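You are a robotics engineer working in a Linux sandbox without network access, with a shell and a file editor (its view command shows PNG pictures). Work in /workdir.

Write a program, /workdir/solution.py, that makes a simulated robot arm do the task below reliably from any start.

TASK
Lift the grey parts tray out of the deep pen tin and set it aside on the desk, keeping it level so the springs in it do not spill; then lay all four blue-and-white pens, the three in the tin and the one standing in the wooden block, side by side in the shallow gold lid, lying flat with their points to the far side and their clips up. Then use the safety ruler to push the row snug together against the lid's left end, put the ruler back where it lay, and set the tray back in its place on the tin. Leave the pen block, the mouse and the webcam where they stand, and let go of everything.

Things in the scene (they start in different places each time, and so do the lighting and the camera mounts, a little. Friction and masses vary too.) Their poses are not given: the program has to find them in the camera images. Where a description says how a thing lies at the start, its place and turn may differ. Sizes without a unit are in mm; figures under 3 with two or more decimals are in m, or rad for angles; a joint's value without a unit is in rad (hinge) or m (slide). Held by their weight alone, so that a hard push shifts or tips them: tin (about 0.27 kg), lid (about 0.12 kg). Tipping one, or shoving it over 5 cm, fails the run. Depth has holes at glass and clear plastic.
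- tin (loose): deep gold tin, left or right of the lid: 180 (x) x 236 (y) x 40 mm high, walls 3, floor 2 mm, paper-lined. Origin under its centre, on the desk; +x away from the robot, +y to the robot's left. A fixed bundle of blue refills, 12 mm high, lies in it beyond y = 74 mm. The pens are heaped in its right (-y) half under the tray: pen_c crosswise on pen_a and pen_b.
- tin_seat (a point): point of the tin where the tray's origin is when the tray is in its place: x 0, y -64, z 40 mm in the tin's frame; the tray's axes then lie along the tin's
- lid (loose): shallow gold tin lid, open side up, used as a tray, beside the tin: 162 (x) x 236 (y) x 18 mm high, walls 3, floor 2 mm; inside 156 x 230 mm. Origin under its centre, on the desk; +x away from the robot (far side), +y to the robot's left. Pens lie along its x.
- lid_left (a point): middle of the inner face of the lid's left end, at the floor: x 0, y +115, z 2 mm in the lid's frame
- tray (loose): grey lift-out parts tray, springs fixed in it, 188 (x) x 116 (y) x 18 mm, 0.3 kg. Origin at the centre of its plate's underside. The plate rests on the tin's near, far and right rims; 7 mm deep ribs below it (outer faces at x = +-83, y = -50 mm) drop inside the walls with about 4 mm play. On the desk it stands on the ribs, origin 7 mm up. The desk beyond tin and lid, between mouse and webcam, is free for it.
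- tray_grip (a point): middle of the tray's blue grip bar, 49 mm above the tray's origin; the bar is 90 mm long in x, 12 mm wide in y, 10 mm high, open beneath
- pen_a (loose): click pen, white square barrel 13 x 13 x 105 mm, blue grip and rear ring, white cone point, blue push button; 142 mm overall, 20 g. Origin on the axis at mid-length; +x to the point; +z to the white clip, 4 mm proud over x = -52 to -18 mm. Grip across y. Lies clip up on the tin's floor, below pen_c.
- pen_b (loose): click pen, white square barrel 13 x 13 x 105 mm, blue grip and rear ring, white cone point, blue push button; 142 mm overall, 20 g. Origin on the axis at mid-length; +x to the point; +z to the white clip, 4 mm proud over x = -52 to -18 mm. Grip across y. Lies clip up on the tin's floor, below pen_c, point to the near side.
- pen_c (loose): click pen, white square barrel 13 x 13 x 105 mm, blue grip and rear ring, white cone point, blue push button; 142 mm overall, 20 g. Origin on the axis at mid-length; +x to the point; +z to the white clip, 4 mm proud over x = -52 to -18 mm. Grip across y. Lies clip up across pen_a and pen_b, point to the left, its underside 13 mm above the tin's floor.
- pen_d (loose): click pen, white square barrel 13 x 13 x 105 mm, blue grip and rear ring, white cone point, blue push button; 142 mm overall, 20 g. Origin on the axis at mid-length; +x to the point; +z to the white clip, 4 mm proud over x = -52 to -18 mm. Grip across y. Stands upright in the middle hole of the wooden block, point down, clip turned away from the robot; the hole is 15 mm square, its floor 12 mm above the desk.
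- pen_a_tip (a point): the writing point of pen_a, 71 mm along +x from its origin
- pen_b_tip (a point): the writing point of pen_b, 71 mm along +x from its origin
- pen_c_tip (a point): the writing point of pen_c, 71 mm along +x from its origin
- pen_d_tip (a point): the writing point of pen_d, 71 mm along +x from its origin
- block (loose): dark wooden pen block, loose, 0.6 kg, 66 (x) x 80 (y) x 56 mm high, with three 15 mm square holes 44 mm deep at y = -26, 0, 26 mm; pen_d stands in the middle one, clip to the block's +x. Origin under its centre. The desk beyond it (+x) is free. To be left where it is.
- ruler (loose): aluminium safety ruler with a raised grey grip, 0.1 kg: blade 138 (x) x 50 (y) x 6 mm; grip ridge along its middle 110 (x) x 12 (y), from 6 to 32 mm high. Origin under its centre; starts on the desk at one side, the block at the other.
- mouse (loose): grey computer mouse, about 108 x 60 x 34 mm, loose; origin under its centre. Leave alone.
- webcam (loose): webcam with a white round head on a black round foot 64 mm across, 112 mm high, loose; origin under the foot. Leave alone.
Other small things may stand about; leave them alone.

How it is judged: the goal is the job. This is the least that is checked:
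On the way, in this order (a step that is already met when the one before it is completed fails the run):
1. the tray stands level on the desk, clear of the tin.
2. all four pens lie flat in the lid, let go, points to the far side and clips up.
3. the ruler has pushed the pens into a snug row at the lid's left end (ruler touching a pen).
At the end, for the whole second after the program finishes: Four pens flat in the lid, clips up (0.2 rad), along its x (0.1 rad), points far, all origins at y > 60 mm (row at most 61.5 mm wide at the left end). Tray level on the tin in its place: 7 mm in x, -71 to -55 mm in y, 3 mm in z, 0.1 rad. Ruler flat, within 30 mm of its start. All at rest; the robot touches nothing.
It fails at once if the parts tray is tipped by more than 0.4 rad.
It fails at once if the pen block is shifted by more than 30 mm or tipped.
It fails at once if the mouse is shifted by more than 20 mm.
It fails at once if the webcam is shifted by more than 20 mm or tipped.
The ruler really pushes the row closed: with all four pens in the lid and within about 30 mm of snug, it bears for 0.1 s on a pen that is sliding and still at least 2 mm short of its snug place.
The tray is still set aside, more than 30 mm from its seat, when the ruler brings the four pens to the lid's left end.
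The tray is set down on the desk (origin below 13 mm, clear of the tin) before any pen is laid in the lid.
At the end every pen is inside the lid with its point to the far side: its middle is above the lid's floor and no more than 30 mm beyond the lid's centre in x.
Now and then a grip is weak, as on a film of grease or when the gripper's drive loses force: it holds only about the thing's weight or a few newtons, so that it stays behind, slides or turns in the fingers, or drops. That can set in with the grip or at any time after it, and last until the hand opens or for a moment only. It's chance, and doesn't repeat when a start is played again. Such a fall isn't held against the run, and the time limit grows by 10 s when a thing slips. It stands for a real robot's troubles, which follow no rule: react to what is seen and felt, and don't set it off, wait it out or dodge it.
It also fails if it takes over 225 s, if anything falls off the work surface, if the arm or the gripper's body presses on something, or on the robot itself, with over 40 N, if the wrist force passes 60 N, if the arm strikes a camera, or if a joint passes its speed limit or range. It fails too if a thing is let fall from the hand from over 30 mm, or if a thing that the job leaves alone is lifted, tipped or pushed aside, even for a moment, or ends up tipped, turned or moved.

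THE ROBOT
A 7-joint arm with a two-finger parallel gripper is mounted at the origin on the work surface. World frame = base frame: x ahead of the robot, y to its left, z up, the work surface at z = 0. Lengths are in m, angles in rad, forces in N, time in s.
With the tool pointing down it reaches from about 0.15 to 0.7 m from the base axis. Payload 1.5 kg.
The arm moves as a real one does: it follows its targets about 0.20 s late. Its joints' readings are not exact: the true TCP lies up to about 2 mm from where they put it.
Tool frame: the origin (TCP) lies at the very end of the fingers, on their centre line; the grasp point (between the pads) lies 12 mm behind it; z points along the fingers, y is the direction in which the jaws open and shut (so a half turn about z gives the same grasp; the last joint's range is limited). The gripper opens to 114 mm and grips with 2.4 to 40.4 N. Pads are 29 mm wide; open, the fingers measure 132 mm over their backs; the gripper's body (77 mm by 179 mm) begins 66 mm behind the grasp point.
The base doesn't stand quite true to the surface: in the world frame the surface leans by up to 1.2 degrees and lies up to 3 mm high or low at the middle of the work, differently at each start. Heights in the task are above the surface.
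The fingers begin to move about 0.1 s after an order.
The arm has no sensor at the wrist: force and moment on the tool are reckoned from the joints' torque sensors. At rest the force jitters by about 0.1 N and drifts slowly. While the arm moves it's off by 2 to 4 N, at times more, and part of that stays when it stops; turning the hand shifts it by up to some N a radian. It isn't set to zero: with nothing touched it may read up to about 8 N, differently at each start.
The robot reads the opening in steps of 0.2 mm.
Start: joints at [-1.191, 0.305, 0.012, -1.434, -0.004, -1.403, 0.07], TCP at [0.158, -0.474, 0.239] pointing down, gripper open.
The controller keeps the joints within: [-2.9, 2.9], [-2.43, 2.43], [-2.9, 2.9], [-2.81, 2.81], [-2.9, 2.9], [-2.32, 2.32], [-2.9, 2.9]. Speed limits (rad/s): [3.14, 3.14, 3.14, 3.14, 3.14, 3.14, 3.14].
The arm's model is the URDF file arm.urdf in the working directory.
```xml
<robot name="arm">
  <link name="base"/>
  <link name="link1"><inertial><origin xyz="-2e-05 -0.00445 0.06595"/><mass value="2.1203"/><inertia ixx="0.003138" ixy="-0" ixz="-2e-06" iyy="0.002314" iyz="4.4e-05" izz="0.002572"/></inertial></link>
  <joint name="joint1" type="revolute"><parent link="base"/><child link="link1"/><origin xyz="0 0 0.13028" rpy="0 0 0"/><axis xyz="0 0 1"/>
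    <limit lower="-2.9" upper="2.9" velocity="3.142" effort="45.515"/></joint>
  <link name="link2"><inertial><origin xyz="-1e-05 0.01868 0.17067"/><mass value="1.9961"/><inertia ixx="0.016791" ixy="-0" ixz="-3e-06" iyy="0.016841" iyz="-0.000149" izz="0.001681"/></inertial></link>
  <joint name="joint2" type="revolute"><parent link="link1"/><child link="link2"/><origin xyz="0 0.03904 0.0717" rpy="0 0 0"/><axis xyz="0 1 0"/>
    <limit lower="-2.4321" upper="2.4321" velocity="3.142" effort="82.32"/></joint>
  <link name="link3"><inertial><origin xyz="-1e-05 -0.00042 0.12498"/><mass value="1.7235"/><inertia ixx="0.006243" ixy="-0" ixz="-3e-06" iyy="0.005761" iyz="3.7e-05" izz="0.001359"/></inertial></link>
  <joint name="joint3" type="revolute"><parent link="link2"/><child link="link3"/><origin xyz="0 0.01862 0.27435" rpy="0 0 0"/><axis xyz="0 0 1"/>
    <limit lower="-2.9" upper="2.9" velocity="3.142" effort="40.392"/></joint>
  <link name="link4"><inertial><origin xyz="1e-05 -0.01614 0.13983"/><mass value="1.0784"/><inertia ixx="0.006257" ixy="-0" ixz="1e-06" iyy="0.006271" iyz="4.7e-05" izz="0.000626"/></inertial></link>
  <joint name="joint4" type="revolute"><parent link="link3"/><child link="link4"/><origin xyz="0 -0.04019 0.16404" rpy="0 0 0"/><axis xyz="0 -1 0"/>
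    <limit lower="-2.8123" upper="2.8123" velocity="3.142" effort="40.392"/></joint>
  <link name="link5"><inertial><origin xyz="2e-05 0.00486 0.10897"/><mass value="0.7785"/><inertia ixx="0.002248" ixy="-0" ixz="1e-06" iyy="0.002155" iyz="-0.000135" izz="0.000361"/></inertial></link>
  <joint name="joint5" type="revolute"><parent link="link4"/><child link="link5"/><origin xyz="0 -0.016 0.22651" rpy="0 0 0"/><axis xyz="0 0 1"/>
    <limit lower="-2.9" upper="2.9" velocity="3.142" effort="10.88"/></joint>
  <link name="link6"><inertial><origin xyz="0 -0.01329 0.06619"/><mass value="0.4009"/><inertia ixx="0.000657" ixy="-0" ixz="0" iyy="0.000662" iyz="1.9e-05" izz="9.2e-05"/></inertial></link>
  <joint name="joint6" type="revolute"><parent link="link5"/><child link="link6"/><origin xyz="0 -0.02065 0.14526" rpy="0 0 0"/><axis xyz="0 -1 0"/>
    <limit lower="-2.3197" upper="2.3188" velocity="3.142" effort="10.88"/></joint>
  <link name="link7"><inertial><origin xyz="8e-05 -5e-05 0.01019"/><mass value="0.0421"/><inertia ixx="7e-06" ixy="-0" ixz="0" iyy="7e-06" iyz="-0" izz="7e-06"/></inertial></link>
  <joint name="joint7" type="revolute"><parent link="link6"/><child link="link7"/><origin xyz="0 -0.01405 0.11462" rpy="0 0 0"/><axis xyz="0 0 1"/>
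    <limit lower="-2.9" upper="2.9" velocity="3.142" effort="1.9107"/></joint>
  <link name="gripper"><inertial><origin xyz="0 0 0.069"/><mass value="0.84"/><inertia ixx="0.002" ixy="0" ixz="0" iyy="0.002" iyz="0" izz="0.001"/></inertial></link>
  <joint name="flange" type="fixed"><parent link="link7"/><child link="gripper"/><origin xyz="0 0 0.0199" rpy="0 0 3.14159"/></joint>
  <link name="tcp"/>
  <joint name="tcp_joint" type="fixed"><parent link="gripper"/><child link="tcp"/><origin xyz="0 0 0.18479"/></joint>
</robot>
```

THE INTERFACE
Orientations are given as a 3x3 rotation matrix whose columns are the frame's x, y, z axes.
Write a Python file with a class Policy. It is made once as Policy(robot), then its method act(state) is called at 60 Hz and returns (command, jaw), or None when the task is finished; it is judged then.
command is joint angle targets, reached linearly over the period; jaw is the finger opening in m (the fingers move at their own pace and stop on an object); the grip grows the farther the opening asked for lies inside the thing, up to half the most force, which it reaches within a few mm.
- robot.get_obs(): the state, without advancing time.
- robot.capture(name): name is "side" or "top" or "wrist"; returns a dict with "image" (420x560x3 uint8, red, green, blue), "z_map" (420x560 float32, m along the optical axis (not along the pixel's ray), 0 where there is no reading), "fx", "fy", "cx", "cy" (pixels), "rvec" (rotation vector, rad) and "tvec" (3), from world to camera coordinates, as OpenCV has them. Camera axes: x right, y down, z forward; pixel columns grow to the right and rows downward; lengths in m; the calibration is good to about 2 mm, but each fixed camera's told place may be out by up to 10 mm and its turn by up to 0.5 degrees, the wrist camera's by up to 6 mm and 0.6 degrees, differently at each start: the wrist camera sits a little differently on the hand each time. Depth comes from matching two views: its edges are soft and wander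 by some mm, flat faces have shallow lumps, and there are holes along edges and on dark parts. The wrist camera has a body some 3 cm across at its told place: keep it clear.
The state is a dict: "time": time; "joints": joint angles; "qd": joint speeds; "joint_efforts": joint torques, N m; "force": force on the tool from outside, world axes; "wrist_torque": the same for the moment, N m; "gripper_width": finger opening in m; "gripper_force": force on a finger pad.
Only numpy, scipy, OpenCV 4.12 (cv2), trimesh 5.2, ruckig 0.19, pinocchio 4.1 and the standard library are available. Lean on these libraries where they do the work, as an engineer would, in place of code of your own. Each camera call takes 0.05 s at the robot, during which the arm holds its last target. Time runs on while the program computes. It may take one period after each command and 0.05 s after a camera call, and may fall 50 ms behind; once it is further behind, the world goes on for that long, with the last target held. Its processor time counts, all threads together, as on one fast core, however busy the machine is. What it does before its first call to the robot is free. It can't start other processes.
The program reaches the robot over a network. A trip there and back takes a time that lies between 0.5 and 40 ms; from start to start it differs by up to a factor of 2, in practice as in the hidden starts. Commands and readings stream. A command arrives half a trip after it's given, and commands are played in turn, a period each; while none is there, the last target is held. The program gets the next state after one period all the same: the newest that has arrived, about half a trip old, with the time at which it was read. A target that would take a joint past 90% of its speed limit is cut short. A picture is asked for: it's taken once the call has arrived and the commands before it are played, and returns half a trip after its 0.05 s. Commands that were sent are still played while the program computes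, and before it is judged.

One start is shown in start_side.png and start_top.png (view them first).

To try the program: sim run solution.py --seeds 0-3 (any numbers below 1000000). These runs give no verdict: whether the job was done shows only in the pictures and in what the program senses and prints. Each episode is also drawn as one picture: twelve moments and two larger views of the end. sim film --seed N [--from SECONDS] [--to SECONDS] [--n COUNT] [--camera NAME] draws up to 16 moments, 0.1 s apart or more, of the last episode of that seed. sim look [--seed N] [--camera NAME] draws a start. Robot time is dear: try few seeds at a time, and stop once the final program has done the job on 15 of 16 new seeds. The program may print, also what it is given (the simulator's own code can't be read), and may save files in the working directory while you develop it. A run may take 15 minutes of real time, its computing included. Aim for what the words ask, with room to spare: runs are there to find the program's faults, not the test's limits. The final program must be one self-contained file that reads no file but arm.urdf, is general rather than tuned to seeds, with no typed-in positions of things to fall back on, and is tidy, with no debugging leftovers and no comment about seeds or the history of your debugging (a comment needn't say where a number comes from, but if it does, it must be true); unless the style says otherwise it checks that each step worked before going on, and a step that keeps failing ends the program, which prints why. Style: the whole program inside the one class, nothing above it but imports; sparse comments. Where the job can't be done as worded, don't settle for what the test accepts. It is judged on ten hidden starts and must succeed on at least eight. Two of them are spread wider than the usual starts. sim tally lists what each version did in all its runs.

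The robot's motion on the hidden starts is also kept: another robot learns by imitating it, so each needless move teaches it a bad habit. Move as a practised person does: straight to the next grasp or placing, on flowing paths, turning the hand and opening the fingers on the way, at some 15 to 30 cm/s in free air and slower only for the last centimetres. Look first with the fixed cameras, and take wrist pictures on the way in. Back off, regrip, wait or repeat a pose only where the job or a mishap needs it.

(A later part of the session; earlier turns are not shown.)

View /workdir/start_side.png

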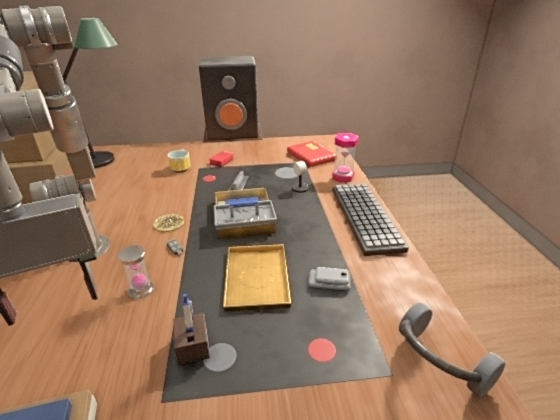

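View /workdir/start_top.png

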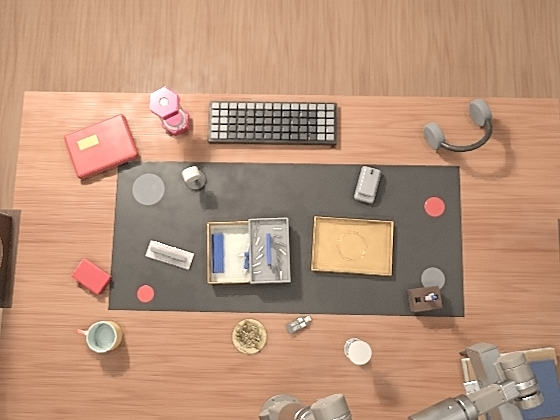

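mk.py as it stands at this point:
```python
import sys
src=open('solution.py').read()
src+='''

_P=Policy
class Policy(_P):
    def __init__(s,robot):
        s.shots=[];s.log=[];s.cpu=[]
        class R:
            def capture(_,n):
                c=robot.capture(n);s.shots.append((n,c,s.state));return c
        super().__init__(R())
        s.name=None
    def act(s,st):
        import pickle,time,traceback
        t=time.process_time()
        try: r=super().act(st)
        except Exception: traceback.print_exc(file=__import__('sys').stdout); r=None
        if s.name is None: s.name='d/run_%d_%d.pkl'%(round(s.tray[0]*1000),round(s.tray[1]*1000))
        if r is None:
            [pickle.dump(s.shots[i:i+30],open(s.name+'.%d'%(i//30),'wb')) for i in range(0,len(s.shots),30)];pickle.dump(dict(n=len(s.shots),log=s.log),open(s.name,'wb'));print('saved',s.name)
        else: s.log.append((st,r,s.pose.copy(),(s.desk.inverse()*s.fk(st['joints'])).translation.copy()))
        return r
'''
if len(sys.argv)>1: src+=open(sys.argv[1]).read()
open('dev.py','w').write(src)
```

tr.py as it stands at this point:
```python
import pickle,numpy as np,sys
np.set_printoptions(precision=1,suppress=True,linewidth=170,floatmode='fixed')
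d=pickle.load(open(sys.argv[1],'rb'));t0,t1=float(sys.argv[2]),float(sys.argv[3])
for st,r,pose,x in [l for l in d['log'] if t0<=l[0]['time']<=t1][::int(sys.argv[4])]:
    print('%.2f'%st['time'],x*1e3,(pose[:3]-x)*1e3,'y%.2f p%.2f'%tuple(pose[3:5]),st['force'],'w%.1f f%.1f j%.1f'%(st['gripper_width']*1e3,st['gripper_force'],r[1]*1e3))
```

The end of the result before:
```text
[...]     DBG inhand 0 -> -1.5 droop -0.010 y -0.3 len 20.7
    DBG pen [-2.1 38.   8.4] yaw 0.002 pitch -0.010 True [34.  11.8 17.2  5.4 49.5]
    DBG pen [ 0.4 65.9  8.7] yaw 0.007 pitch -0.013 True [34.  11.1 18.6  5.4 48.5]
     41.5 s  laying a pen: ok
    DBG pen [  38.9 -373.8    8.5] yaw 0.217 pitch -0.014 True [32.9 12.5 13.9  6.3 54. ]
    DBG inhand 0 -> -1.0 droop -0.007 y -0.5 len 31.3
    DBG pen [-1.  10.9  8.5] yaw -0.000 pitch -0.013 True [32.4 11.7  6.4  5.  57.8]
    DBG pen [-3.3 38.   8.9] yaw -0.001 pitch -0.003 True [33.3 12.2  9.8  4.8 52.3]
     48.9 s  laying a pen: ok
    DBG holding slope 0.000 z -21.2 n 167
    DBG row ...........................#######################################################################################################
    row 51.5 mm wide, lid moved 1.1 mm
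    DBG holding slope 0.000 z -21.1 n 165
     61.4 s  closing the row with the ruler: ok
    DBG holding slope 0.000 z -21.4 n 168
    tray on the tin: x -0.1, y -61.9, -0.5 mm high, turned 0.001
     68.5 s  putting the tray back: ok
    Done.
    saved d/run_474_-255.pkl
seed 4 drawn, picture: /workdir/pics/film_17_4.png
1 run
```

```bash
cd /workdir; cat > inj.py <<'E'

_Q=Policy
class Policy(_Q):
    t0=None;was=False;plan=None;delay=None;kind=None
    def take_upright_pen(s): s.kind='d';return super().take_upright_pen()
    def take_lying_pen(s,*a): s.kind='p';return super().take_lying_pen(*a)
    def take_tray(s,*a): s.kind='t';return super().take_tray(*a)
    def use_ruler(s,*a): s.kind='r';return super().use_ruler(*a)
    def act(s,st):
        r=super().act(st)
        if r is None: return r
        if s.plan is None:
            g=np.random.default_rng(int(abs(s.tray[0]*1e6))+__SALT__);u=g.uniform
            s.plan=__PLAN__
        if s.held is not None and not s.was:
            s.t0=st['time'];s.delay=s.plan[s.kind].pop(0) if s.plan[s.kind] else None
            if s.delay: print('INJECT',s.kind,round(s.t0+s.delay,1),round(s.delay,2))
        s.was=s.held is not None
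        if s.delay and s.was and 0<st['time']-s.t0-s.delay<.13: return r[0],.024
        return r
E
cat > inject.sh <<'E'
sed "s/__PLAN__/$1/;s/__SALT__/${3:-0}/" inj.py > inj_.py; python3 mk.py inj_.py; sim run dev.py --seeds $2 > out.txt; cut -c1-160 out.txt| grep -v DBG
E
bash inject.sh "dict(t=[u(.7,1.5)],d=[],p=[u(.8,1.9)],r=[u(.9,2.4)])" 0,1,5,7
```

```text
seed 0: ran (88.48 s, 0.44 s of it while the program computed)
  peaks (forces smoothed over 0.04 s; joint_speed as a share of its limit): {'wrist_N': 11.53, 'joint_speed': 0.66}
  printed:
    INJECT t 4.5 0.76
      5.0 s  setting the tray aside: it slipped out of the fingers
      7.8 s  setting the tray aside: the fingers closed to 2.9 mm
     13.1 s  setting the tray aside: ok
     23.3 s  laying a pen: ok
    INJECT p 28.6 1.78
     29.1 s  laying a pen: it slipped out of the fingers
     35.4 s  laying a pen: the pen does not lie as it should
     36.3 s  rolling a pen over
     39.8 s  rolling a pen over
     43.5 s  rolling a pen over
     50.7 s  laying a pen: ok
     54.4 s  laying a pen: it slipped out of the fingers
     60.6 s  laying a pen: ok
     64.5 s  laying a pen: it slipped out of the fingers
     71.3 s  laying a pen: ok
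    INJECT r 77.8 2.11
     78.2 s  closing the row with the ruler: it slipped out of the fingers
    row inf mm wide, lid moved 0.8 mm
    row inf mm wide, lid moved 14.4 mm
    row inf mm wide, lid moved 11.8 mm
    Stopped: the row of pens does not close
    saved d/run_494_-124.pkl
seed 1: ran (81.65 s, 0.42 s of it while the program computed)
  peaks (forces smoothed over 0.04 s; joint_speed as a share of its limit): {'wrist_N': 22.94, 'joint_speed': 0.6}
  printed:
    INJECT t 5.7 0.78
      6.2 s  setting the tray aside: it slipped out of the fingers
     13.3 s  setting the tray aside: ok
     24.0 s  laying a pen: ok
    INJECT p 28.9 1.55
     29.4 s  laying a pen: it slipped out of the fingers
     35.9 s  laying a pen: the pen does not lie as it should
     36.7 s  rolling a pen over
     44.1 s  laying a pen: ok
     49.7 s  laying a pen: ok
     56.6 s  laying a pen: ok
    INJECT r 62.4 2.24
     63.1 s  closing the row with the ruler: it slipped out of the fingers
    row 52.0 mm wide, lid moved 2.7 mm
     72.6 s  closing the row with the ruler: ok
    tray on the tin: x -1.0, y -62.2, -0.5 mm high, turned -0.002
     79.8 s  putting the tray back: ok
    Done.
    saved d/run_567_197.pkl
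seed 5: ran (88.07 s, 0.42 s of it while the program computed)
  peaks (forces smoothed over 0.04 s; joint_speed as a share of its limit): {'wrist_N': 8.82, 'joint_speed': 0.62}
  printed:
    INJECT t 5.5 1.41
      4.7 s  setting the tray aside: it slipped out of the fingers
     10.4 s  setting the tray aside: ok
     20.6 s  laying a pen: ok
    INJECT p 24.3 0.95
     24.8 s  laying a pen: it slipped out of the fingers
     35.2 s  laying a pen: it slipped out of the fingers
     41.5 s  laying a pen: the pen does not lie as it should
     48.5 s  laying a pen: the pen does not lie as it should
     56.3 s  laying a pen: ok
     57.4 s  rolling a pen over
     64.5 s  laying a pen: ok
    INJECT r 68.9 0.95
     69.4 s  closing the row with the ruler: it slipped out of the fingers
    row 51.5 mm wide, lid moved 0.4 mm
     79.3 s  closing the row with the ruler: ok
    tray on the tin: x 0.6, y -62.6, -0.6 mm high, turned 0.006
     86.2 s  putting the tray back: ok
    Done.
    saved d/run_479_24.pkl
seed 7: ran (82.07 s, 0.46 s of it while the program computed)
  peaks (forces smoothed over 0.04 s; joint_speed as a share of its limit): {'wrist_N': 28.94, 'joint_speed': 0.61}
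  printed:
    INJECT t 5.4 0.73
      5.8 s  setting the tray aside: it slipped out of the fingers
      8.5 s  setting the tray aside: the fingers closed to 2.4 mm
     13.8 s  setting the tray aside: ok
     23.9 s  laying a pen: ok
    INJECT p 28.2 1.54
     29.9 s  laying a pen: the pen does not lie as it should
     31.9 s  rolling a pen over
     35.2 s  laying a pen: the fingers met something on the way down
     41.6 s  laying a pen: the pen does not lie as it should
     42.4 s  rolling a pen over
     44.7 s  rolling a pen over
     47.0 s  rolling a pen over
     49.3 s  rolling a pen over
     55.8 s  laying a pen: the pen does not lie as it should
     56.9 s  rolling a pen over
     59.3 s  rolling a pen over
     61.6 s  rolling a pen over
     68.0 s  laying a pen: the pen does not lie as it should
     69.1 s  rolling a pen over
     71.4 s  rolling a pen over
     73.8 s  rolling a pen over
     80.1 s  laying a pen: the pen does not lie as it should
    Stopped: laying a pen failed 6 times
    saved d/run_598_123.pkl
seed 0 drawn, picture: /workdir/pics/film_21_0.png
seed 1 drawn, picture: /workdir/pics/film_21_1.png
seed 5 drawn, picture: /workdir/pics/film_21_5.png
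seed 7 drawn, picture: /workdir/pics/film_21_7.png
4 run
```

```bash
cd /workdir; cp out.txt out1.txt; awk '/^seed 7: /,0' out1.txt | grep -v "rim" | sed -n 18,75p | cut -c1-120; cat > sh2.py <<'E'
import cv2,numpy as np,sys,ld
ims=[]
for a in sys.argv[1:]:
    f,t0,t1=a.split(':');d=ld.load('d/run_%s.pkl'%f)
    for n,c,st in d['shots']:
        if float(t0)<=st['time']<=float(t1):
            im=c['image'][:370,40:540,::-1].copy();cv2.putText(im,'%s %.1f'%(f,st['time']),(5,20),0,.6,(0,255,0),2);ims.append(im)
while len(ims)%4: ims.append(ims[0]*0)
cv2.imwrite('m.png',np.vstack([np.hstack(ims[i:i+4]) for i in range(0,len(ims),4)]))
E
python3 sh2.py 598_123:6:9.5 598_123:29:50 494_-124:78:86
```

View /workdir/m.png

```text
    DBG pen [-1.3 90.1  9.3] yaw 0.101 pitch -0.006 True [33.4 12.8 13.2  5.8 53.7]
    DBG pen [-2.8 75.8  9.3] yaw -0.122 pitch -0.007 True [33.9 12.4 13.2  5.8 43.3]
    DBG pen [ -1.  238.8   7.8] yaw 2.923 pitch -0.042 True [36.2 17.5 21.9  9.2 43.8]
    DBG pen [-1.4 90.1  9. ] yaw 0.103 pitch -0.008 True [34.1 12.2 13.6  5.9 57.5]
    DBG pen [-2.8 75.8  9. ] yaw -0.120 pitch -0.009 True [33.7 12.4 13.6  5.9 43.2]
    DBG pen [ -0.8 238.6   7.9] yaw 2.920 pitch -0.040 True [36.1 17.2 21.9  9.1 43.5]
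     29.9 s  laying a pen: the pen does not lie as it should
    DBG pen [-0.1 94.3  8.6] yaw -0.015 pitch -0.013 True [33.7 12.6 13.9  6.1 46.8]
    DBG pen [-1.7 76.1  8.4] yaw -0.126 pitch -0.015 True [33.7 12.3 14.4  6.4 44.5]
    DBG pen [  0.8 238.3   8.4] yaw 2.900 pitch -0.014 True [35.  16.7 20.7  8.2 45.5]
    DBG pen [-0.2 94.2  8.6] yaw -0.015 pitch -0.015 True [33.6 12.6 13.8  6.3 46.4]
    DBG pen [-1.8 76.   8.5] yaw -0.125 pitch -0.011 True [34.  12.5 13.8  6.1 44.3]
    DBG pen [  0.5 238.2   8.4] yaw 2.898 pitch -0.010 True [34.9 16.8 20.6  8.2 45.1]
     31.9 s  rolling a pen over
    DBG pen [-3.3 66.5  9.1] yaw -0.123 pitch -0.008 False [33.8 12.3 17.7  5.7 98.3]
    DBG pen [  0.3 239.    7.7] yaw 2.920 pitch -0.037 True [36.2 18.6 21.8  9.7 44.7]
     35.2 s  laying a pen: the fingers met something on the way down
    DBG pen [  2.4 109.6   8.3] yaw -0.006 pitch -0.014 False [34.2 12.4 19.3  8.5 99.7]
    DBG pen [-2.3 65.8  8.4] yaw -0.117 pitch -0.014 False [34.2 12.1 19.8  6.5 98.6]
    DBG pen [-2.000e-01  2.368e+02  8.200e+00] yaw 2.909 pitch -0.014 True [34.7 17.  20.5  8.  44.6]
    DBG pen [  3.  307.3   8.3] yaw 0.126 pitch -0.012 True [33.8 19.1 18.6  8.  43.1]
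    DBG pen [  2.1 108.6   8.5] yaw -0.006 pitch -0.010 False [33.5 12.3 17.4  7.6 99.6]
    DBG pen [-2.5 65.1  8.6] yaw -0.120 pitch -0.013 False [33.6 12.5 18.3  6.3 98.4]
    DBG pen [ -0.5 236.3   8.5] yaw 2.903 pitch -0.013 True [35.1 15.1 20.9  8.1 45.4]
    DBG inhand 0 -> 0.3 droop -0.030 y 1.8 len 34.3
    DBG pen [ -0.1 -60.4   8.2] yaw -0.007 pitch -0.016 False [33.4 12.4 17.3  6.7 99.8]
     41.6 s  laying a pen: the pen does not lie as it should
    DBG pen [ -0.1 -60.5   8.1] yaw -0.004 pitch -0.017 False [33.1 12.3 17.6  7.1 99.7]
    DBG pen [  -4.3 -104.9    8.1] yaw -0.119 pitch -0.012 False [33.8 12.9 17.7  6.4 99.4]
    DBG clip 0.0041111111111111105 -0.0004444444444444445
     42.4 s  rolling a pen over
    DBG pen [ -0.9 -48.5   8.1] yaw -0.002 pitch -0.020 False [33.4 12.3 20.1  6.8 99.6]
    DBG clip 0.004666666666666666 0.00022222222222222226
     44.7 s  rolling a pen over
    DBG pen [ -1.9 -36.8   8.1] yaw 0.007 pitch -0.018 False [34.  12.3 19.1  6.9 98.7]
    DBG clip 0.004666666666666666 0.00011111111111111113
     47.0 s  rolling a pen over
    DBG pen [ -2.9 -25.5   8.2] yaw 0.017 pitch -0.017 False [33.4 12.3 18.9  6.1 98.8]
    DBG clip 0.004 0.00011111111111111109
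     49.3 s  rolling a pen over
    DBG pen [ -4.1 -12.7   8.2] yaw 0.020 pitch -0.020 False [34.  11.9 18.8  6.9 99.8]
    DBG inhand 0.03 -> 30.4 droop -0.155 y 1.9 len 34.8
    DBG pen [  0.4 -61.1   8.5] yaw -0.006 pitch -0.006 False [ 34.4  12.3   9.    7.1 100. ]
     55.8 s  laying a pen: the pen does not lie as it should
    DBG pen [  0.7 -61.    7.6] yaw -0.011 pitch -0.021 False [33.7 12.1 16.6  7.3 99.5]
    DBG pen [  -4.1 -105.5    7.8] yaw -0.125 pitch -0.014 False [33.7 12.8 18.5  6.1 96.1]
    DBG clip 0.004666666666666666 -0.0003333333333333333
     56.9 s  rolling a pen over
    DBG pen [ -0.3 -48.2   8.1] yaw 0.002 pitch -0.018 False [34.  12.1 17.   5.8 99.9]
    DBG clip 0.004222222222222223 0.00011111111111111109
     59.3 s  rolling a pen over
    DBG pen [ -1.6 -36.5   8.1] yaw 0.004 pitch -0.016 False [34.  12.3 17.   7.  99.8]
    DBG clip 0.004555555555555556 -0.00011111111111111116
     61.6 s  rolling a pen over
    DBG pen [ -2.2 -23.6   7.7] yaw 0.007 pitch -0.025 False [ 34.   12.3  20.4   7.  100. ]
    DBG inhand 0.03 -> 30.7 droop -0.231 y 1.9 len 34.8
    DBG pen [  0.1 -61.4   8.4] yaw -0.008 pitch -0.003 False [33.9 12.2  9.   7.  99.9]
     68.0 s  laying a pen: the pen does not lie as it should
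```

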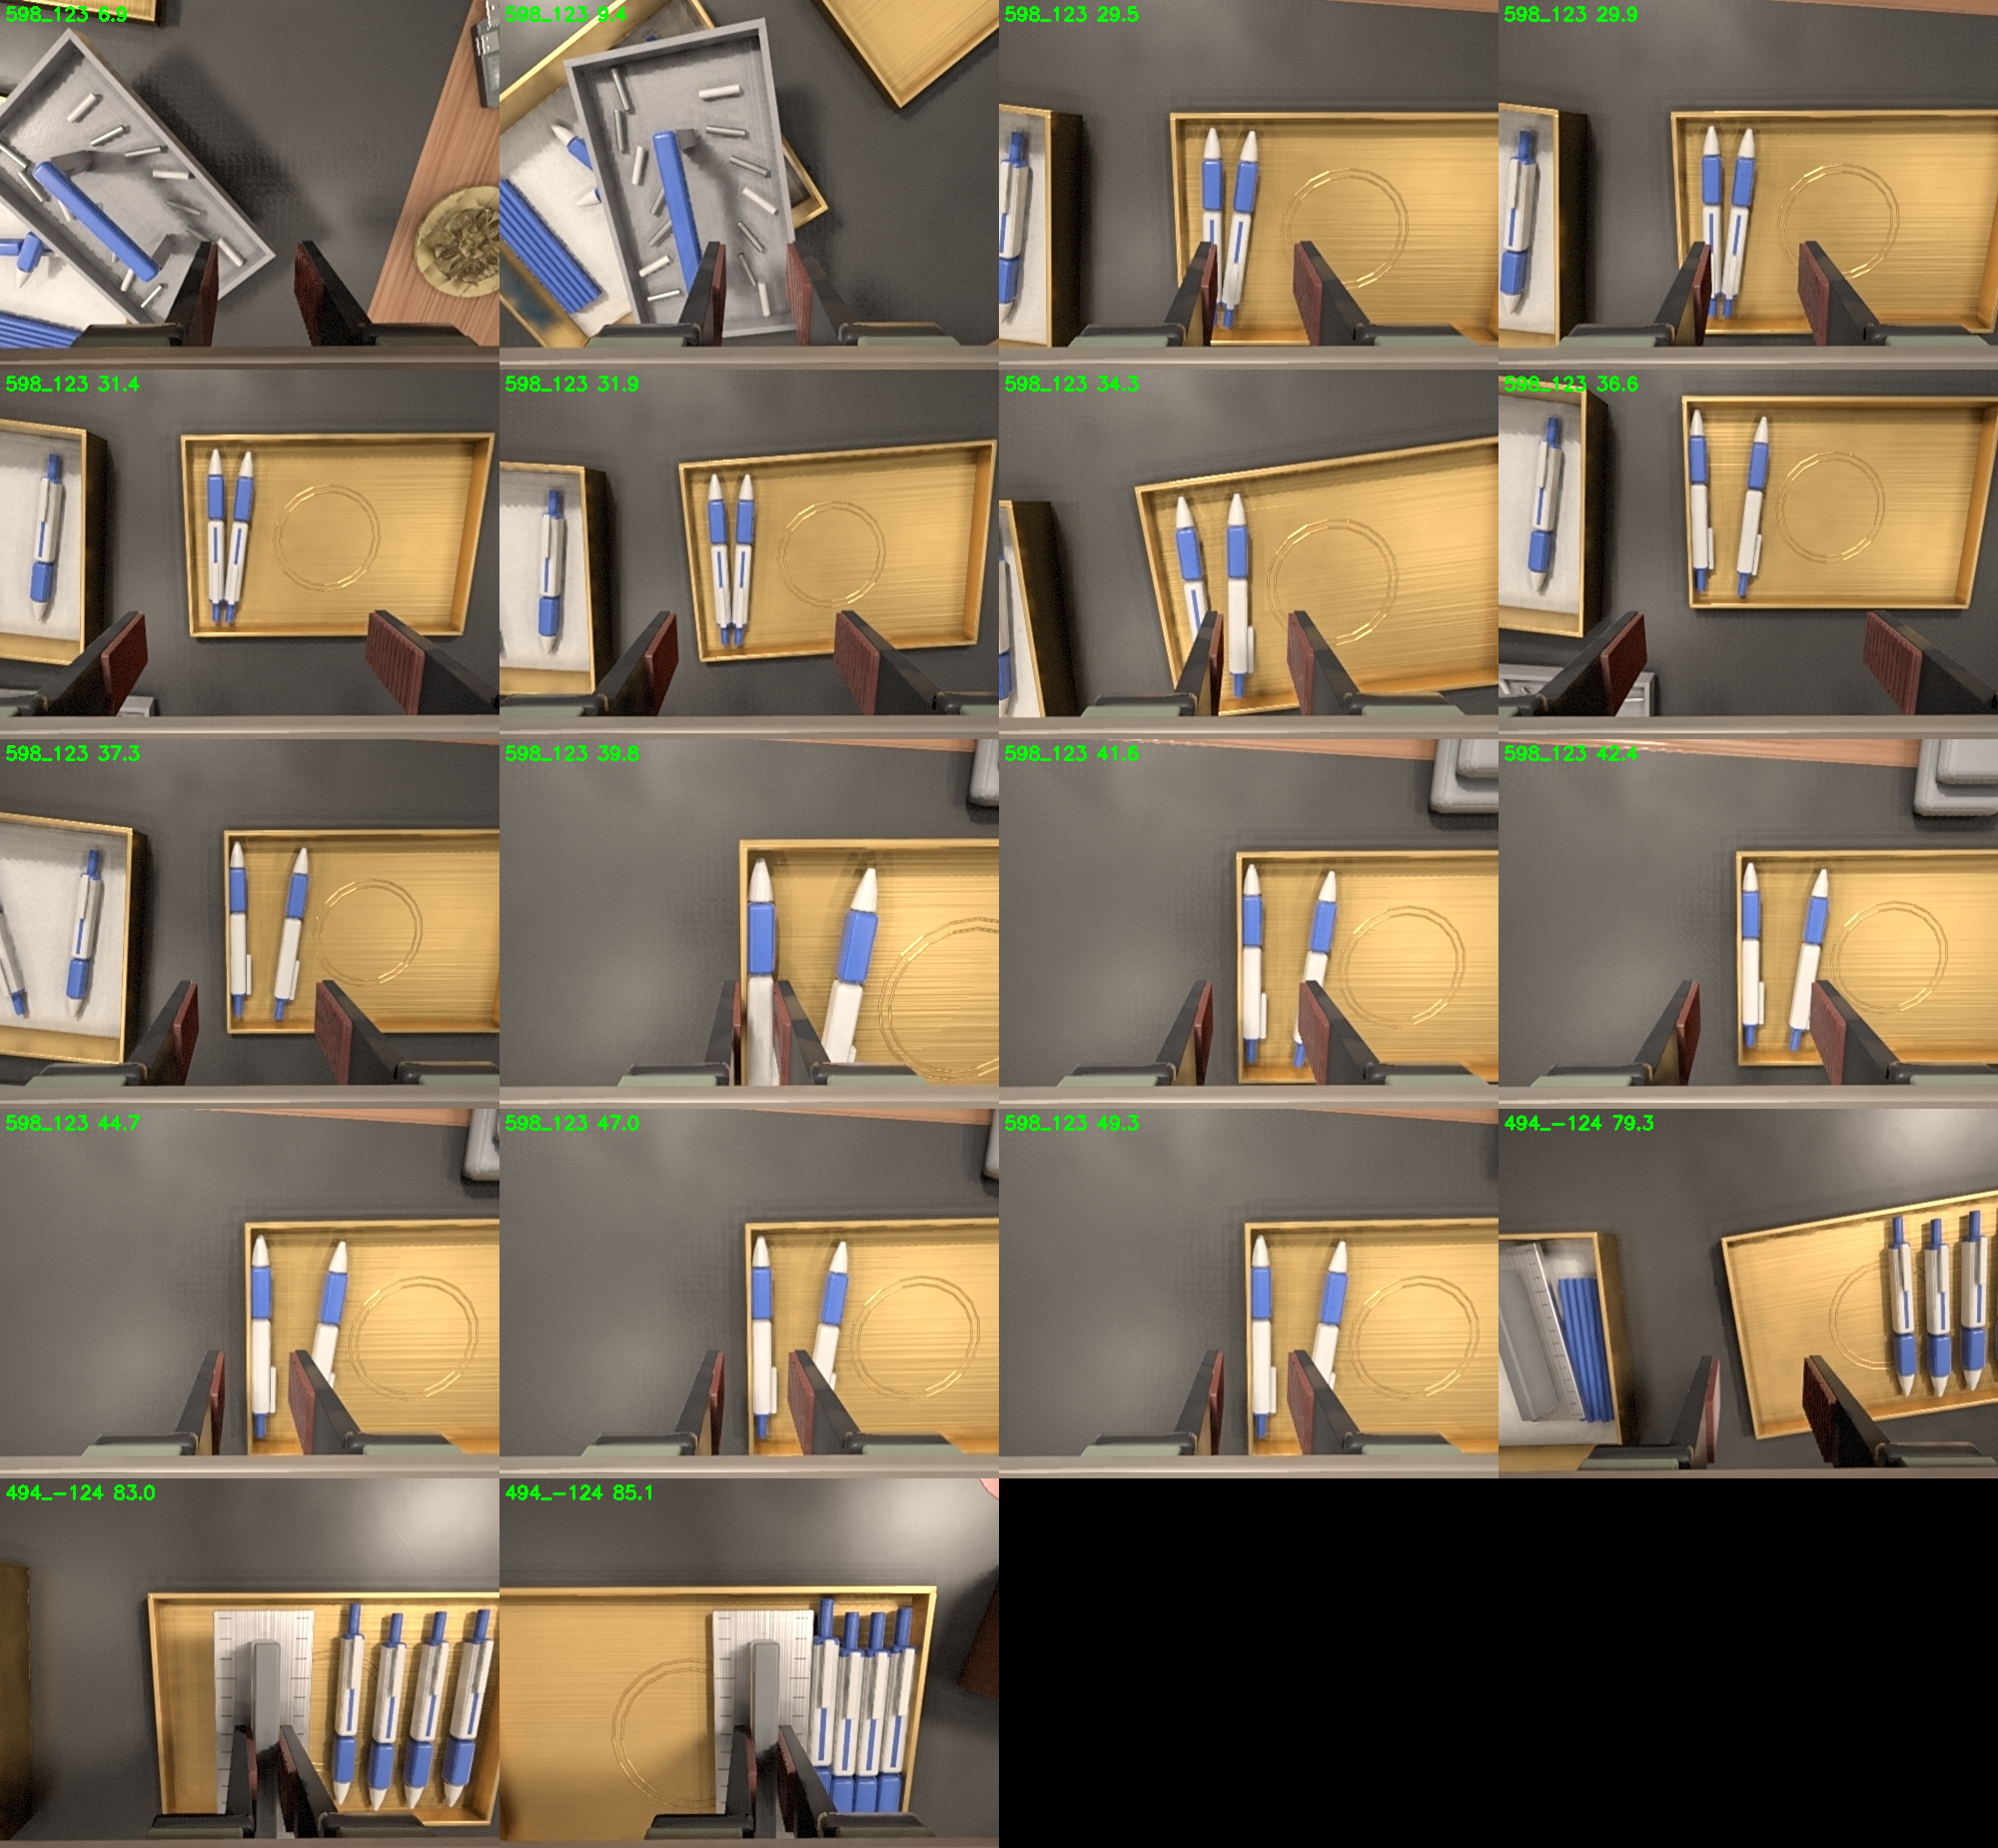

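```bash
cd /workdir; awk '/^seed 5: /,/^seed 7/' out1.txt | grep -v "rim" | awk '/24.8 s/,/64.5 s/' | cut -c1-100; awk '/^seed 0: /,/^seed 1/' out1.txt | grep -v "rim" | awk '/35.4 s/,/50.7 s/' | cut -c1-100; python3 tr.py d/run_494_-124.pkl 5.8 7.9 10;python3 tr.py d/run_494_-124.pkl 53.6 54.5 5; python3 tr.py d/run_494_-124.pkl 63.7 64.6 5; python3 tr.py d/run_479_24.pkl 34.4 35.3 5; python3 sh2.py 494_-124:5:9 479_24:25:58
```

View /workdir/m.png

```text
     24.8 s  laying a pen: it slipped out of the fingers
    DBG pen [-1.1 92.5  8.7] yaw 0.018 pitch -0.012 True [33.5 11.9 14.7  5.4 46.9]
    DBG pen [-67.8 289.1   7.2] yaw -0.025 pitch 0.001 False [33.7 15.  18.9  6.7 83.4]
    DBG pen [-66.4 217.1   8.7] yaw -3.074 pitch -0.019 True [31.9 13.9 18.7  6.1 64.1]
    DBG pen [ 0.7 92.7  8. ] yaw 0.018 pitch -0.022 True [34.2 17.6 18.7  6.9 37.2]
    DBG pen [-66.1 290.    8.5] yaw -0.005 pitch -0.013 True [33.6 13.1 14.5  6.  46.5]
    DBG pen [-66.4 216.9   8.6] yaw -3.071 pitch -0.010 True [34.5 13.5 17.5  6.2 43.4]
    DBG pen [-69.  290.    8.2] yaw -0.023 pitch -0.003 True [30.6 15.7 19.2  7.7 47.1]
    DBG pen [ 0.6 92.7  8.4] yaw 0.008 pitch -0.010 True [33.9 17.1 19.8  6.9 37.9]
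    DBG pen [-23.6 149.3   6.7] yaw -0.020 pitch -0.007 False [34.1 16.8  5.3  3.7 99.8]
    DBG pen [-66.7 290.    8.6] yaw -0.004 pitch -0.013 True [34.2 12.8 13.6  5.9 45.8]
     35.2 s  laying a pen: it slipped out of the fingers
    DBG pen [-69.5 289.3   8.7] yaw -0.003 pitch -0.011 True [33.8 12.6 13.4  6.3 44.7]
    DBG pen [-67.2 216.6   8.5] yaw -3.069 pitch -0.012 True [34.9 13.7 19.9  6.9 45.7]
     41.5 s  laying a pen: the pen does not lie as it should
    DBG pen [ 0.8 66.   8.5] yaw 0.001 pitch -0.014 True [33.9 11.9 13.5  5.9 46.6]
    DBG pen [-1.6 92.3  8.5] yaw 0.013 pitch -0.015 True [33.9 12.6 13.5  6.  46.2]
    DBG pen [-26.1 151.3   6.4] yaw -0.053 pitch -0.025 False [34.2 16.8 21.2  8.3 99.9]
    DBG pen [-1.2 92.   8.4] yaw 0.012 pitch -0.009 True [33.5 12.9 14.3  5.6 46.1]
    DBG pen [-25.5 151.4   5.7] yaw -0.050 pitch -0.036 False [34.2 15.7 19.3  9.4 98.8]
    DBG inhand 0.03 -> 30.0 droop -0.051 y 0.7 len 34.3
     48.5 s  laying a pen: the pen does not lie as it should
    DBG pen [ 0.2 92.9  8.4] yaw 0.005 pitch -0.005 True [33.4 15.1 18.8  7.  41.4]
    DBG pen [ 2.8 66.7  8.2] yaw -0.001 pitch -0.014 True [33.1 15.8 18.4  7.  41.5]
    DBG pen [-67.5 217.    8.7] yaw -3.072 pitch -0.014 True [34.3 12.1 18.   5.4 47.5]
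    DBG inhand 0 -> -0.6 droop -0.013 y -0.0 len 20.6
    DBG pen [-2.1 38.6  8.6] yaw 0.006 pitch -0.013 True [34.2 11.9 18.9  5.9 42.6]
    DBG pen [  2.3 -60.    7.8] yaw 0.006 pitch -0.038 False [34.5 12.9 20.7  7.3 98.7]
    DBG pen [ 2.2 66.9  8.5] yaw 0.008 pitch -0.009 True [34.3 13.4 20.1  6.  45.3]
     56.3 s  laying a pen: ok
    DBG pen [-5.1 39.   8.9] yaw 0.020 pitch -0.016 True [29.8 12.  19.8  5.8 50.8]
    DBG pen [-1.4 93.1  8.4] yaw 0.017 pitch -0.013 True [34.1 15.9 20.   6.1 53. ]
    DBG pen [  1.4 -59.5   8.7] yaw -0.002 pitch -0.011 False [33.7 12.  20.1  6.1 99.7]
    DBG pen [ 1.  66.8  8.4] yaw 0.009 pitch -0.011 True [34.4 14.8 19.3  6.  52. ]
    DBG clip 0.0 0.003888888888888889
     57.4 s  rolling a pen over
    DBG pen [-3.2 39.3  8.5] yaw 0.018 pitch -0.009 True [34.4 13.9 20.5  6.  48.5]
    DBG pen [-1.4 92.7  7.7] yaw 0.024 pitch -0.018 True [34.5 18.3 17.2  3.7 47.8]
    DBG pen [ 1.2 67.   8. ] yaw 0.006 pitch -0.006 True [35.  17.8 20.9  6.5 48.4]
    DBG pen [  3.2 -64.2   8.4] yaw -0.011 pitch -0.007 True [34.7 11.7 20.2  5.8 44.5]
    DBG inhand -0.022 -> -25.1 droop -0.069 y 0.5 len 21.8
    DBG pen [-3.  11.   8.6] yaw 0.011 pitch -0.011 True [34.4 11.7 19.8  5.8 51. ]
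    DBG pen [-1.5 38.8  8.5] yaw 0.003 pitch -0.012 True [34.1 12.4 20.7  6.2 50.7]
     64.5 s  laying a pen: ok
     35.4 s  laying a pen: the pen does not lie as it should
    DBG pen [ -1.8 -60.4   8.5] yaw 0.014 pitch -0.010 False [34.4 11.6 19.6  6.6 98.5]
    DBG pen [-2.3 94.2  8.4] yaw 0.008 pitch -0.015 False [32.9 13.2 20.6  5.2 78.2]
    DBG clip -0.0003333333333333333 0.004
     36.3 s  rolling a pen over
    DBG pen [-2.3 94.8  8.4] yaw 0.016 pitch -0.013 True [32.9 14.  18.5  5.8 75.5]
    DBG pen [ -0.5 -54.3   8.1] yaw 0.014 pitch -0.021 False [33.4 11.7 19.2  6.3 99.5]
    DBG pen [-2.6 94.3  8.4] yaw 0.007 pitch -0.018 True [32.5 13.4 20.8  5.3 77.3]
    DBG clip -0.00022222222222222218 0.0044444444444444444
     39.8 s  rolling a pen over
    DBG pen [-2.3 94.7  8.4] yaw 0.015 pitch -0.012 True [33.1 14.  18.9  5.9 72.7]
    DBG pen [  0.1 -47.6   8.4] yaw 0.021 pitch -0.019 False [33.6 11.4 19.   6.3 99.8]
    DBG pen [-2.2 94.2  8.5] yaw 0.010 pitch -0.010 True [32.6 13.2 18.9  5.4 76. ]
    DBG clip -0.0003333333333333333 0.004111111111111111
     43.5 s  rolling a pen over
    DBG pen [  1.4 -57.4   8.7] yaw 0.015 pitch -0.008 True [34.7 12.  13.5  6.1 40.4]
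    DBG pen [-2.2 94.6  8.3] yaw 0.011 pitch -0.015 True [32.5 14.  18.5  5.8 74.2]
    DBG inhand -0.022 -> -23.0 droop -0.015 y 0.2 len 33.2
    DBG pen [-0.7 64.1  8.5] yaw -0.007 pitch -0.012 True [33.8 12.2 14.2  6.1 45.9]
     50.7 s  laying a pen: ok
5.80 [683.4 -53.5 101.8] [-0.2  0.9 15.3] y-1.50 p0.00 [ 1.6  2.3 -4.2] w12.6 f0.0 j50.0
5.97 [682.3 -53.3 114.7] [-7.6 -2.3  4.6] y-1.44 p0.00 [ 2.3  1.1 -3.1] w20.3 f0.0 j50.0
6.21 [670.3 -56.6 111.6] [ -5.2  -2.4 -10.9] y-1.37 p-0.00 [ 2.8  0.7 -3.5] w46.6 f0.0 j34.0
6.38 [665.7 -58.8  98.2] [-10.6  -3.9 -14.0] y-1.30 p-0.01 [ 3.0  2.1 -2.5] w42.1 f0.0 j34.0
6.54 [653.8 -62.7  84.1] [-26.4 -10.1  -4.1] y-1.13 p-0.04 [ 1.9  2.5 -3.4] w34.2 f0.0 j34.0
6.71 [627.6 -72.5  80.5] [-34.2 -12.6  -0.5] y-0.91 p-0.07 [ 2.0  2.9 -3.4] w34.1 f0.0 j34.0
6.88 [596.4 -83.7  81.0] [-26.3  -9.9  -1.0] y-0.77 p-0.09 [ 0.3  4.1 -3.2] w34.1 f0.1 j34.0
7.04 [572.5 -91.7  81.1] [-7.9 -3.9 -1.6] y-0.73 p-0.10 [-1.6  1.8 -3.2] w34.1 f0.1 j34.0
7.21 [567.5 -93.8  79.9] [-2.9 -1.9 -4.4] y-0.73 p-0.10 [ 0.5  4.0 -2.2] w34.1 f0.6 j34.0
7.38 [567.1 -94.5  76.5] [-2.5 -1.2 -2.2] y-0.73 p-0.10 [ 0.8  2.4 -1.9] w34.1 f0.7 j0.0
7.54 [564.1 -95.6  74.8] [ 0.5 -0.0 -0.5] y-0.73 p-0.10 [ 0.9  2.3 -4.0] w29.4 f0.0 j0.0
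7.71 [563.2 -96.0  74.2] [1.4 0.4 0.0] y-0.73 p-0.10 [ 0.3  2.8 -4.5] w11.5 f0.0 j0.0
7.88 [563.8 -96.0  74.1] [0.8 0.4 0.2] y-0.73 p-0.10 [ 0.8  3.0 -3.9] w0.5 f0.0 j14.9
53.61 [492.2 -59.2   7.7] [ 0.1 -0.8 -3.5] y0.08 p0.00 [-3.4  0.3 -4.2] w26.0 f0.0 j0.0
53.69 [492.3 -59.2   5.5] [ 0.0 -0.7 -1.3] y0.08 p0.00 [-3.5 -2.0 -4.3] w26.0 f0.0 j0.0
53.77 [492.5 -59.2   4.7] [-0.2 -0.7 -0.6] y0.08 p0.00 [-4.2 -1.4 -3.5] w24.1 f0.0 j0.0
53.86 [492.6 -59.3   4.4] [-0.3 -0.7 -0.3] y0.08 p0.00 [-4.2 -1.5 -3.5] w16.5 f0.0 j0.0
53.94 [492.6 -59.4   4.4] [-0.3 -0.5 -0.3] y0.08 p0.00 [-3.9 -1.6 -2.6] w12.9 f20.2 j0.0
54.02 [492.6 -59.5   4.4] [-0.3 -0.4  0.2] y0.08 p0.00 [-3.9 -1.4 -2.8] w12.9 f20.2 j0.0
54.11 [492.6 -59.6   4.4] [-0.3 -0.3  3.2] y0.08 p0.00 [-3.4 -1.4 -2.6] w12.9 f3.6 j0.0
54.19 [492.0 -59.7   4.4] [ 0.3 -0.2 11.1] y0.08 p0.00 [-3.0 -1.4 -2.9] w13.1 f0.9 j0.0
54.27 [489.8 -59.4   7.8] [ 2.5 -0.4 20.1] y0.08 p0.00 [-3.2 -0.7 -3.6] w13.1 f0.8 j0.0
54.36 [490.1 -59.3  16.9] [ 2.3  0.9 25.0] y0.08 p0.00 [-3.7  0.2 -4.1] w9.6 f0.0 j0.0
54.44 [492.7 -59.3  29.3] [-0.2  4.8 23.2] y0.08 p0.00 [-2.4  1.3 -2.9] w1.7 f0.0 j0.0
63.71 [ 482.8 -133.2    8.0] [-0.3 -1.3 -3.9] y-0.28 p0.00 [-2.0  0.4 -3.0] w26.0 f0.0 j0.0
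63.79 [ 482.9 -133.3    5.7] [-0.3 -1.3 -1.6] y-0.28 p0.00 [-2.4  0.7 -3.6] w26.0 f0.0 j0.0
63.88 [ 483.0 -133.3    4.9] [-0.5 -1.3 -0.7] y-0.28 p0.00 [-2.0  1.1 -3.2] w24.1 f0.0 j0.0
63.96 [ 483.1 -133.3    4.5] [-0.5 -1.2 -0.3] y-0.28 p0.00 [-1.6  1.0 -3.0] w16.5 f0.0 j0.0
64.04 [ 483.1 -133.3    4.4] [-0.6 -1.3 -0.3] y-0.28 p0.00 [-1.6  1.0 -2.3] w12.9 f20.2 j0.0
64.12 [ 483.1 -133.4    4.5] [-0.5 -1.2  0.1] y-0.28 p0.00 [-1.9  1.0 -2.0] w12.9 f20.2 j0.0
64.21 [ 483.1 -133.6    4.4] [-0.5 -1.0  3.2] y-0.28 p0.00 [-2.1  0.9 -2.0] w12.9 f8.5 j0.0
64.29 [ 482.7 -133.8    4.5] [-0.1 -0.8 11.1] y-0.28 p0.00 [-1.9 -0.1 -2.4] w13.1 f1.2 j0.0
64.38 [ 480.2 -133.5    7.7] [ 2.4 -1.1 20.2] y-0.28 p0.00 [-2.1  0.5 -2.9] w13.1 f1.1 j0.0
64.46 [ 480.3 -133.9   16.8] [ 2.3 -0.0 25.1] y-0.28 p0.00 [-2.7  1.5 -3.7] w9.6 f0.0 j0.0
64.54 [ 482.9 -134.8   29.3] [-0.2  3.0 23.3] y-0.26 p0.00 [-2.4  0.5 -2.1] w1.7 f0.0 j0.0
34.40 [479.4  88.9  14.0] [-0.5 -0.6 -9.5] y-0.09 p0.00 [-0.7 -4.0 -1.2] w26.0 f0.0 j26.0
34.48 [479.1  88.9   8.6] [-0.1 -0.5 -4.5] y-0.09 p0.00 [ 0.1 -3.6 -0.9] w26.0 f0.0 j0.0
34.57 [479.0  88.7   6.0] [-0.0 -0.3 -1.9] y-0.09 p0.00 [ 0.0 -3.7 -0.2] w26.0 f0.0 j0.0
34.65 [479.1  88.5   5.0] [-0.1 -0.2 -0.9] y-0.09 p0.00 [-0.7 -3.1 -0.3] w24.8 f0.0 j0.0
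34.73 [479.1  88.5   4.6] [-0.1 -0.1 -0.5] y-0.09 p0.00 [-0.9 -3.1 -0.5] w17.4 f0.0 j0.0
34.82 [479.1  88.4   4.5] [-0.2 -0.0 -0.4] y-0.09 p0.00 [-1.2 -3.0  0.5] w12.9 f20.2 j0.0
34.90 [479.1  88.5   4.5] [-0.1 -0.1  0.0] y-0.09 p0.00 [-1.0 -3.0  0.8] w12.9 f20.2 j0.0
34.98 [479.1  88.4   4.5] [-0.2 -0.0  3.1] y-0.09 p0.00 [-1.1 -3.0  0.0] w12.9 f3.6 j0.0
35.07 [479.0  88.4   4.4] [-0.0  0.0 11.1] y-0.09 p0.00 [-0.8 -3.2 -0.4] w13.1 f1.5 j0.0
35.15 [476.5  88.0   7.2] [ 2.5  0.4 20.6] y-0.09 p0.00 [ 0.3 -3.4 -2.3] w13.1 f1.5 j0.0
35.23 [476.5  88.2  15.7] [ 2.7 -0.7 26.1] y-0.09 p0.00 [-0.5 -4.1 -2.9] w10.7 f0.0 j0.0
```

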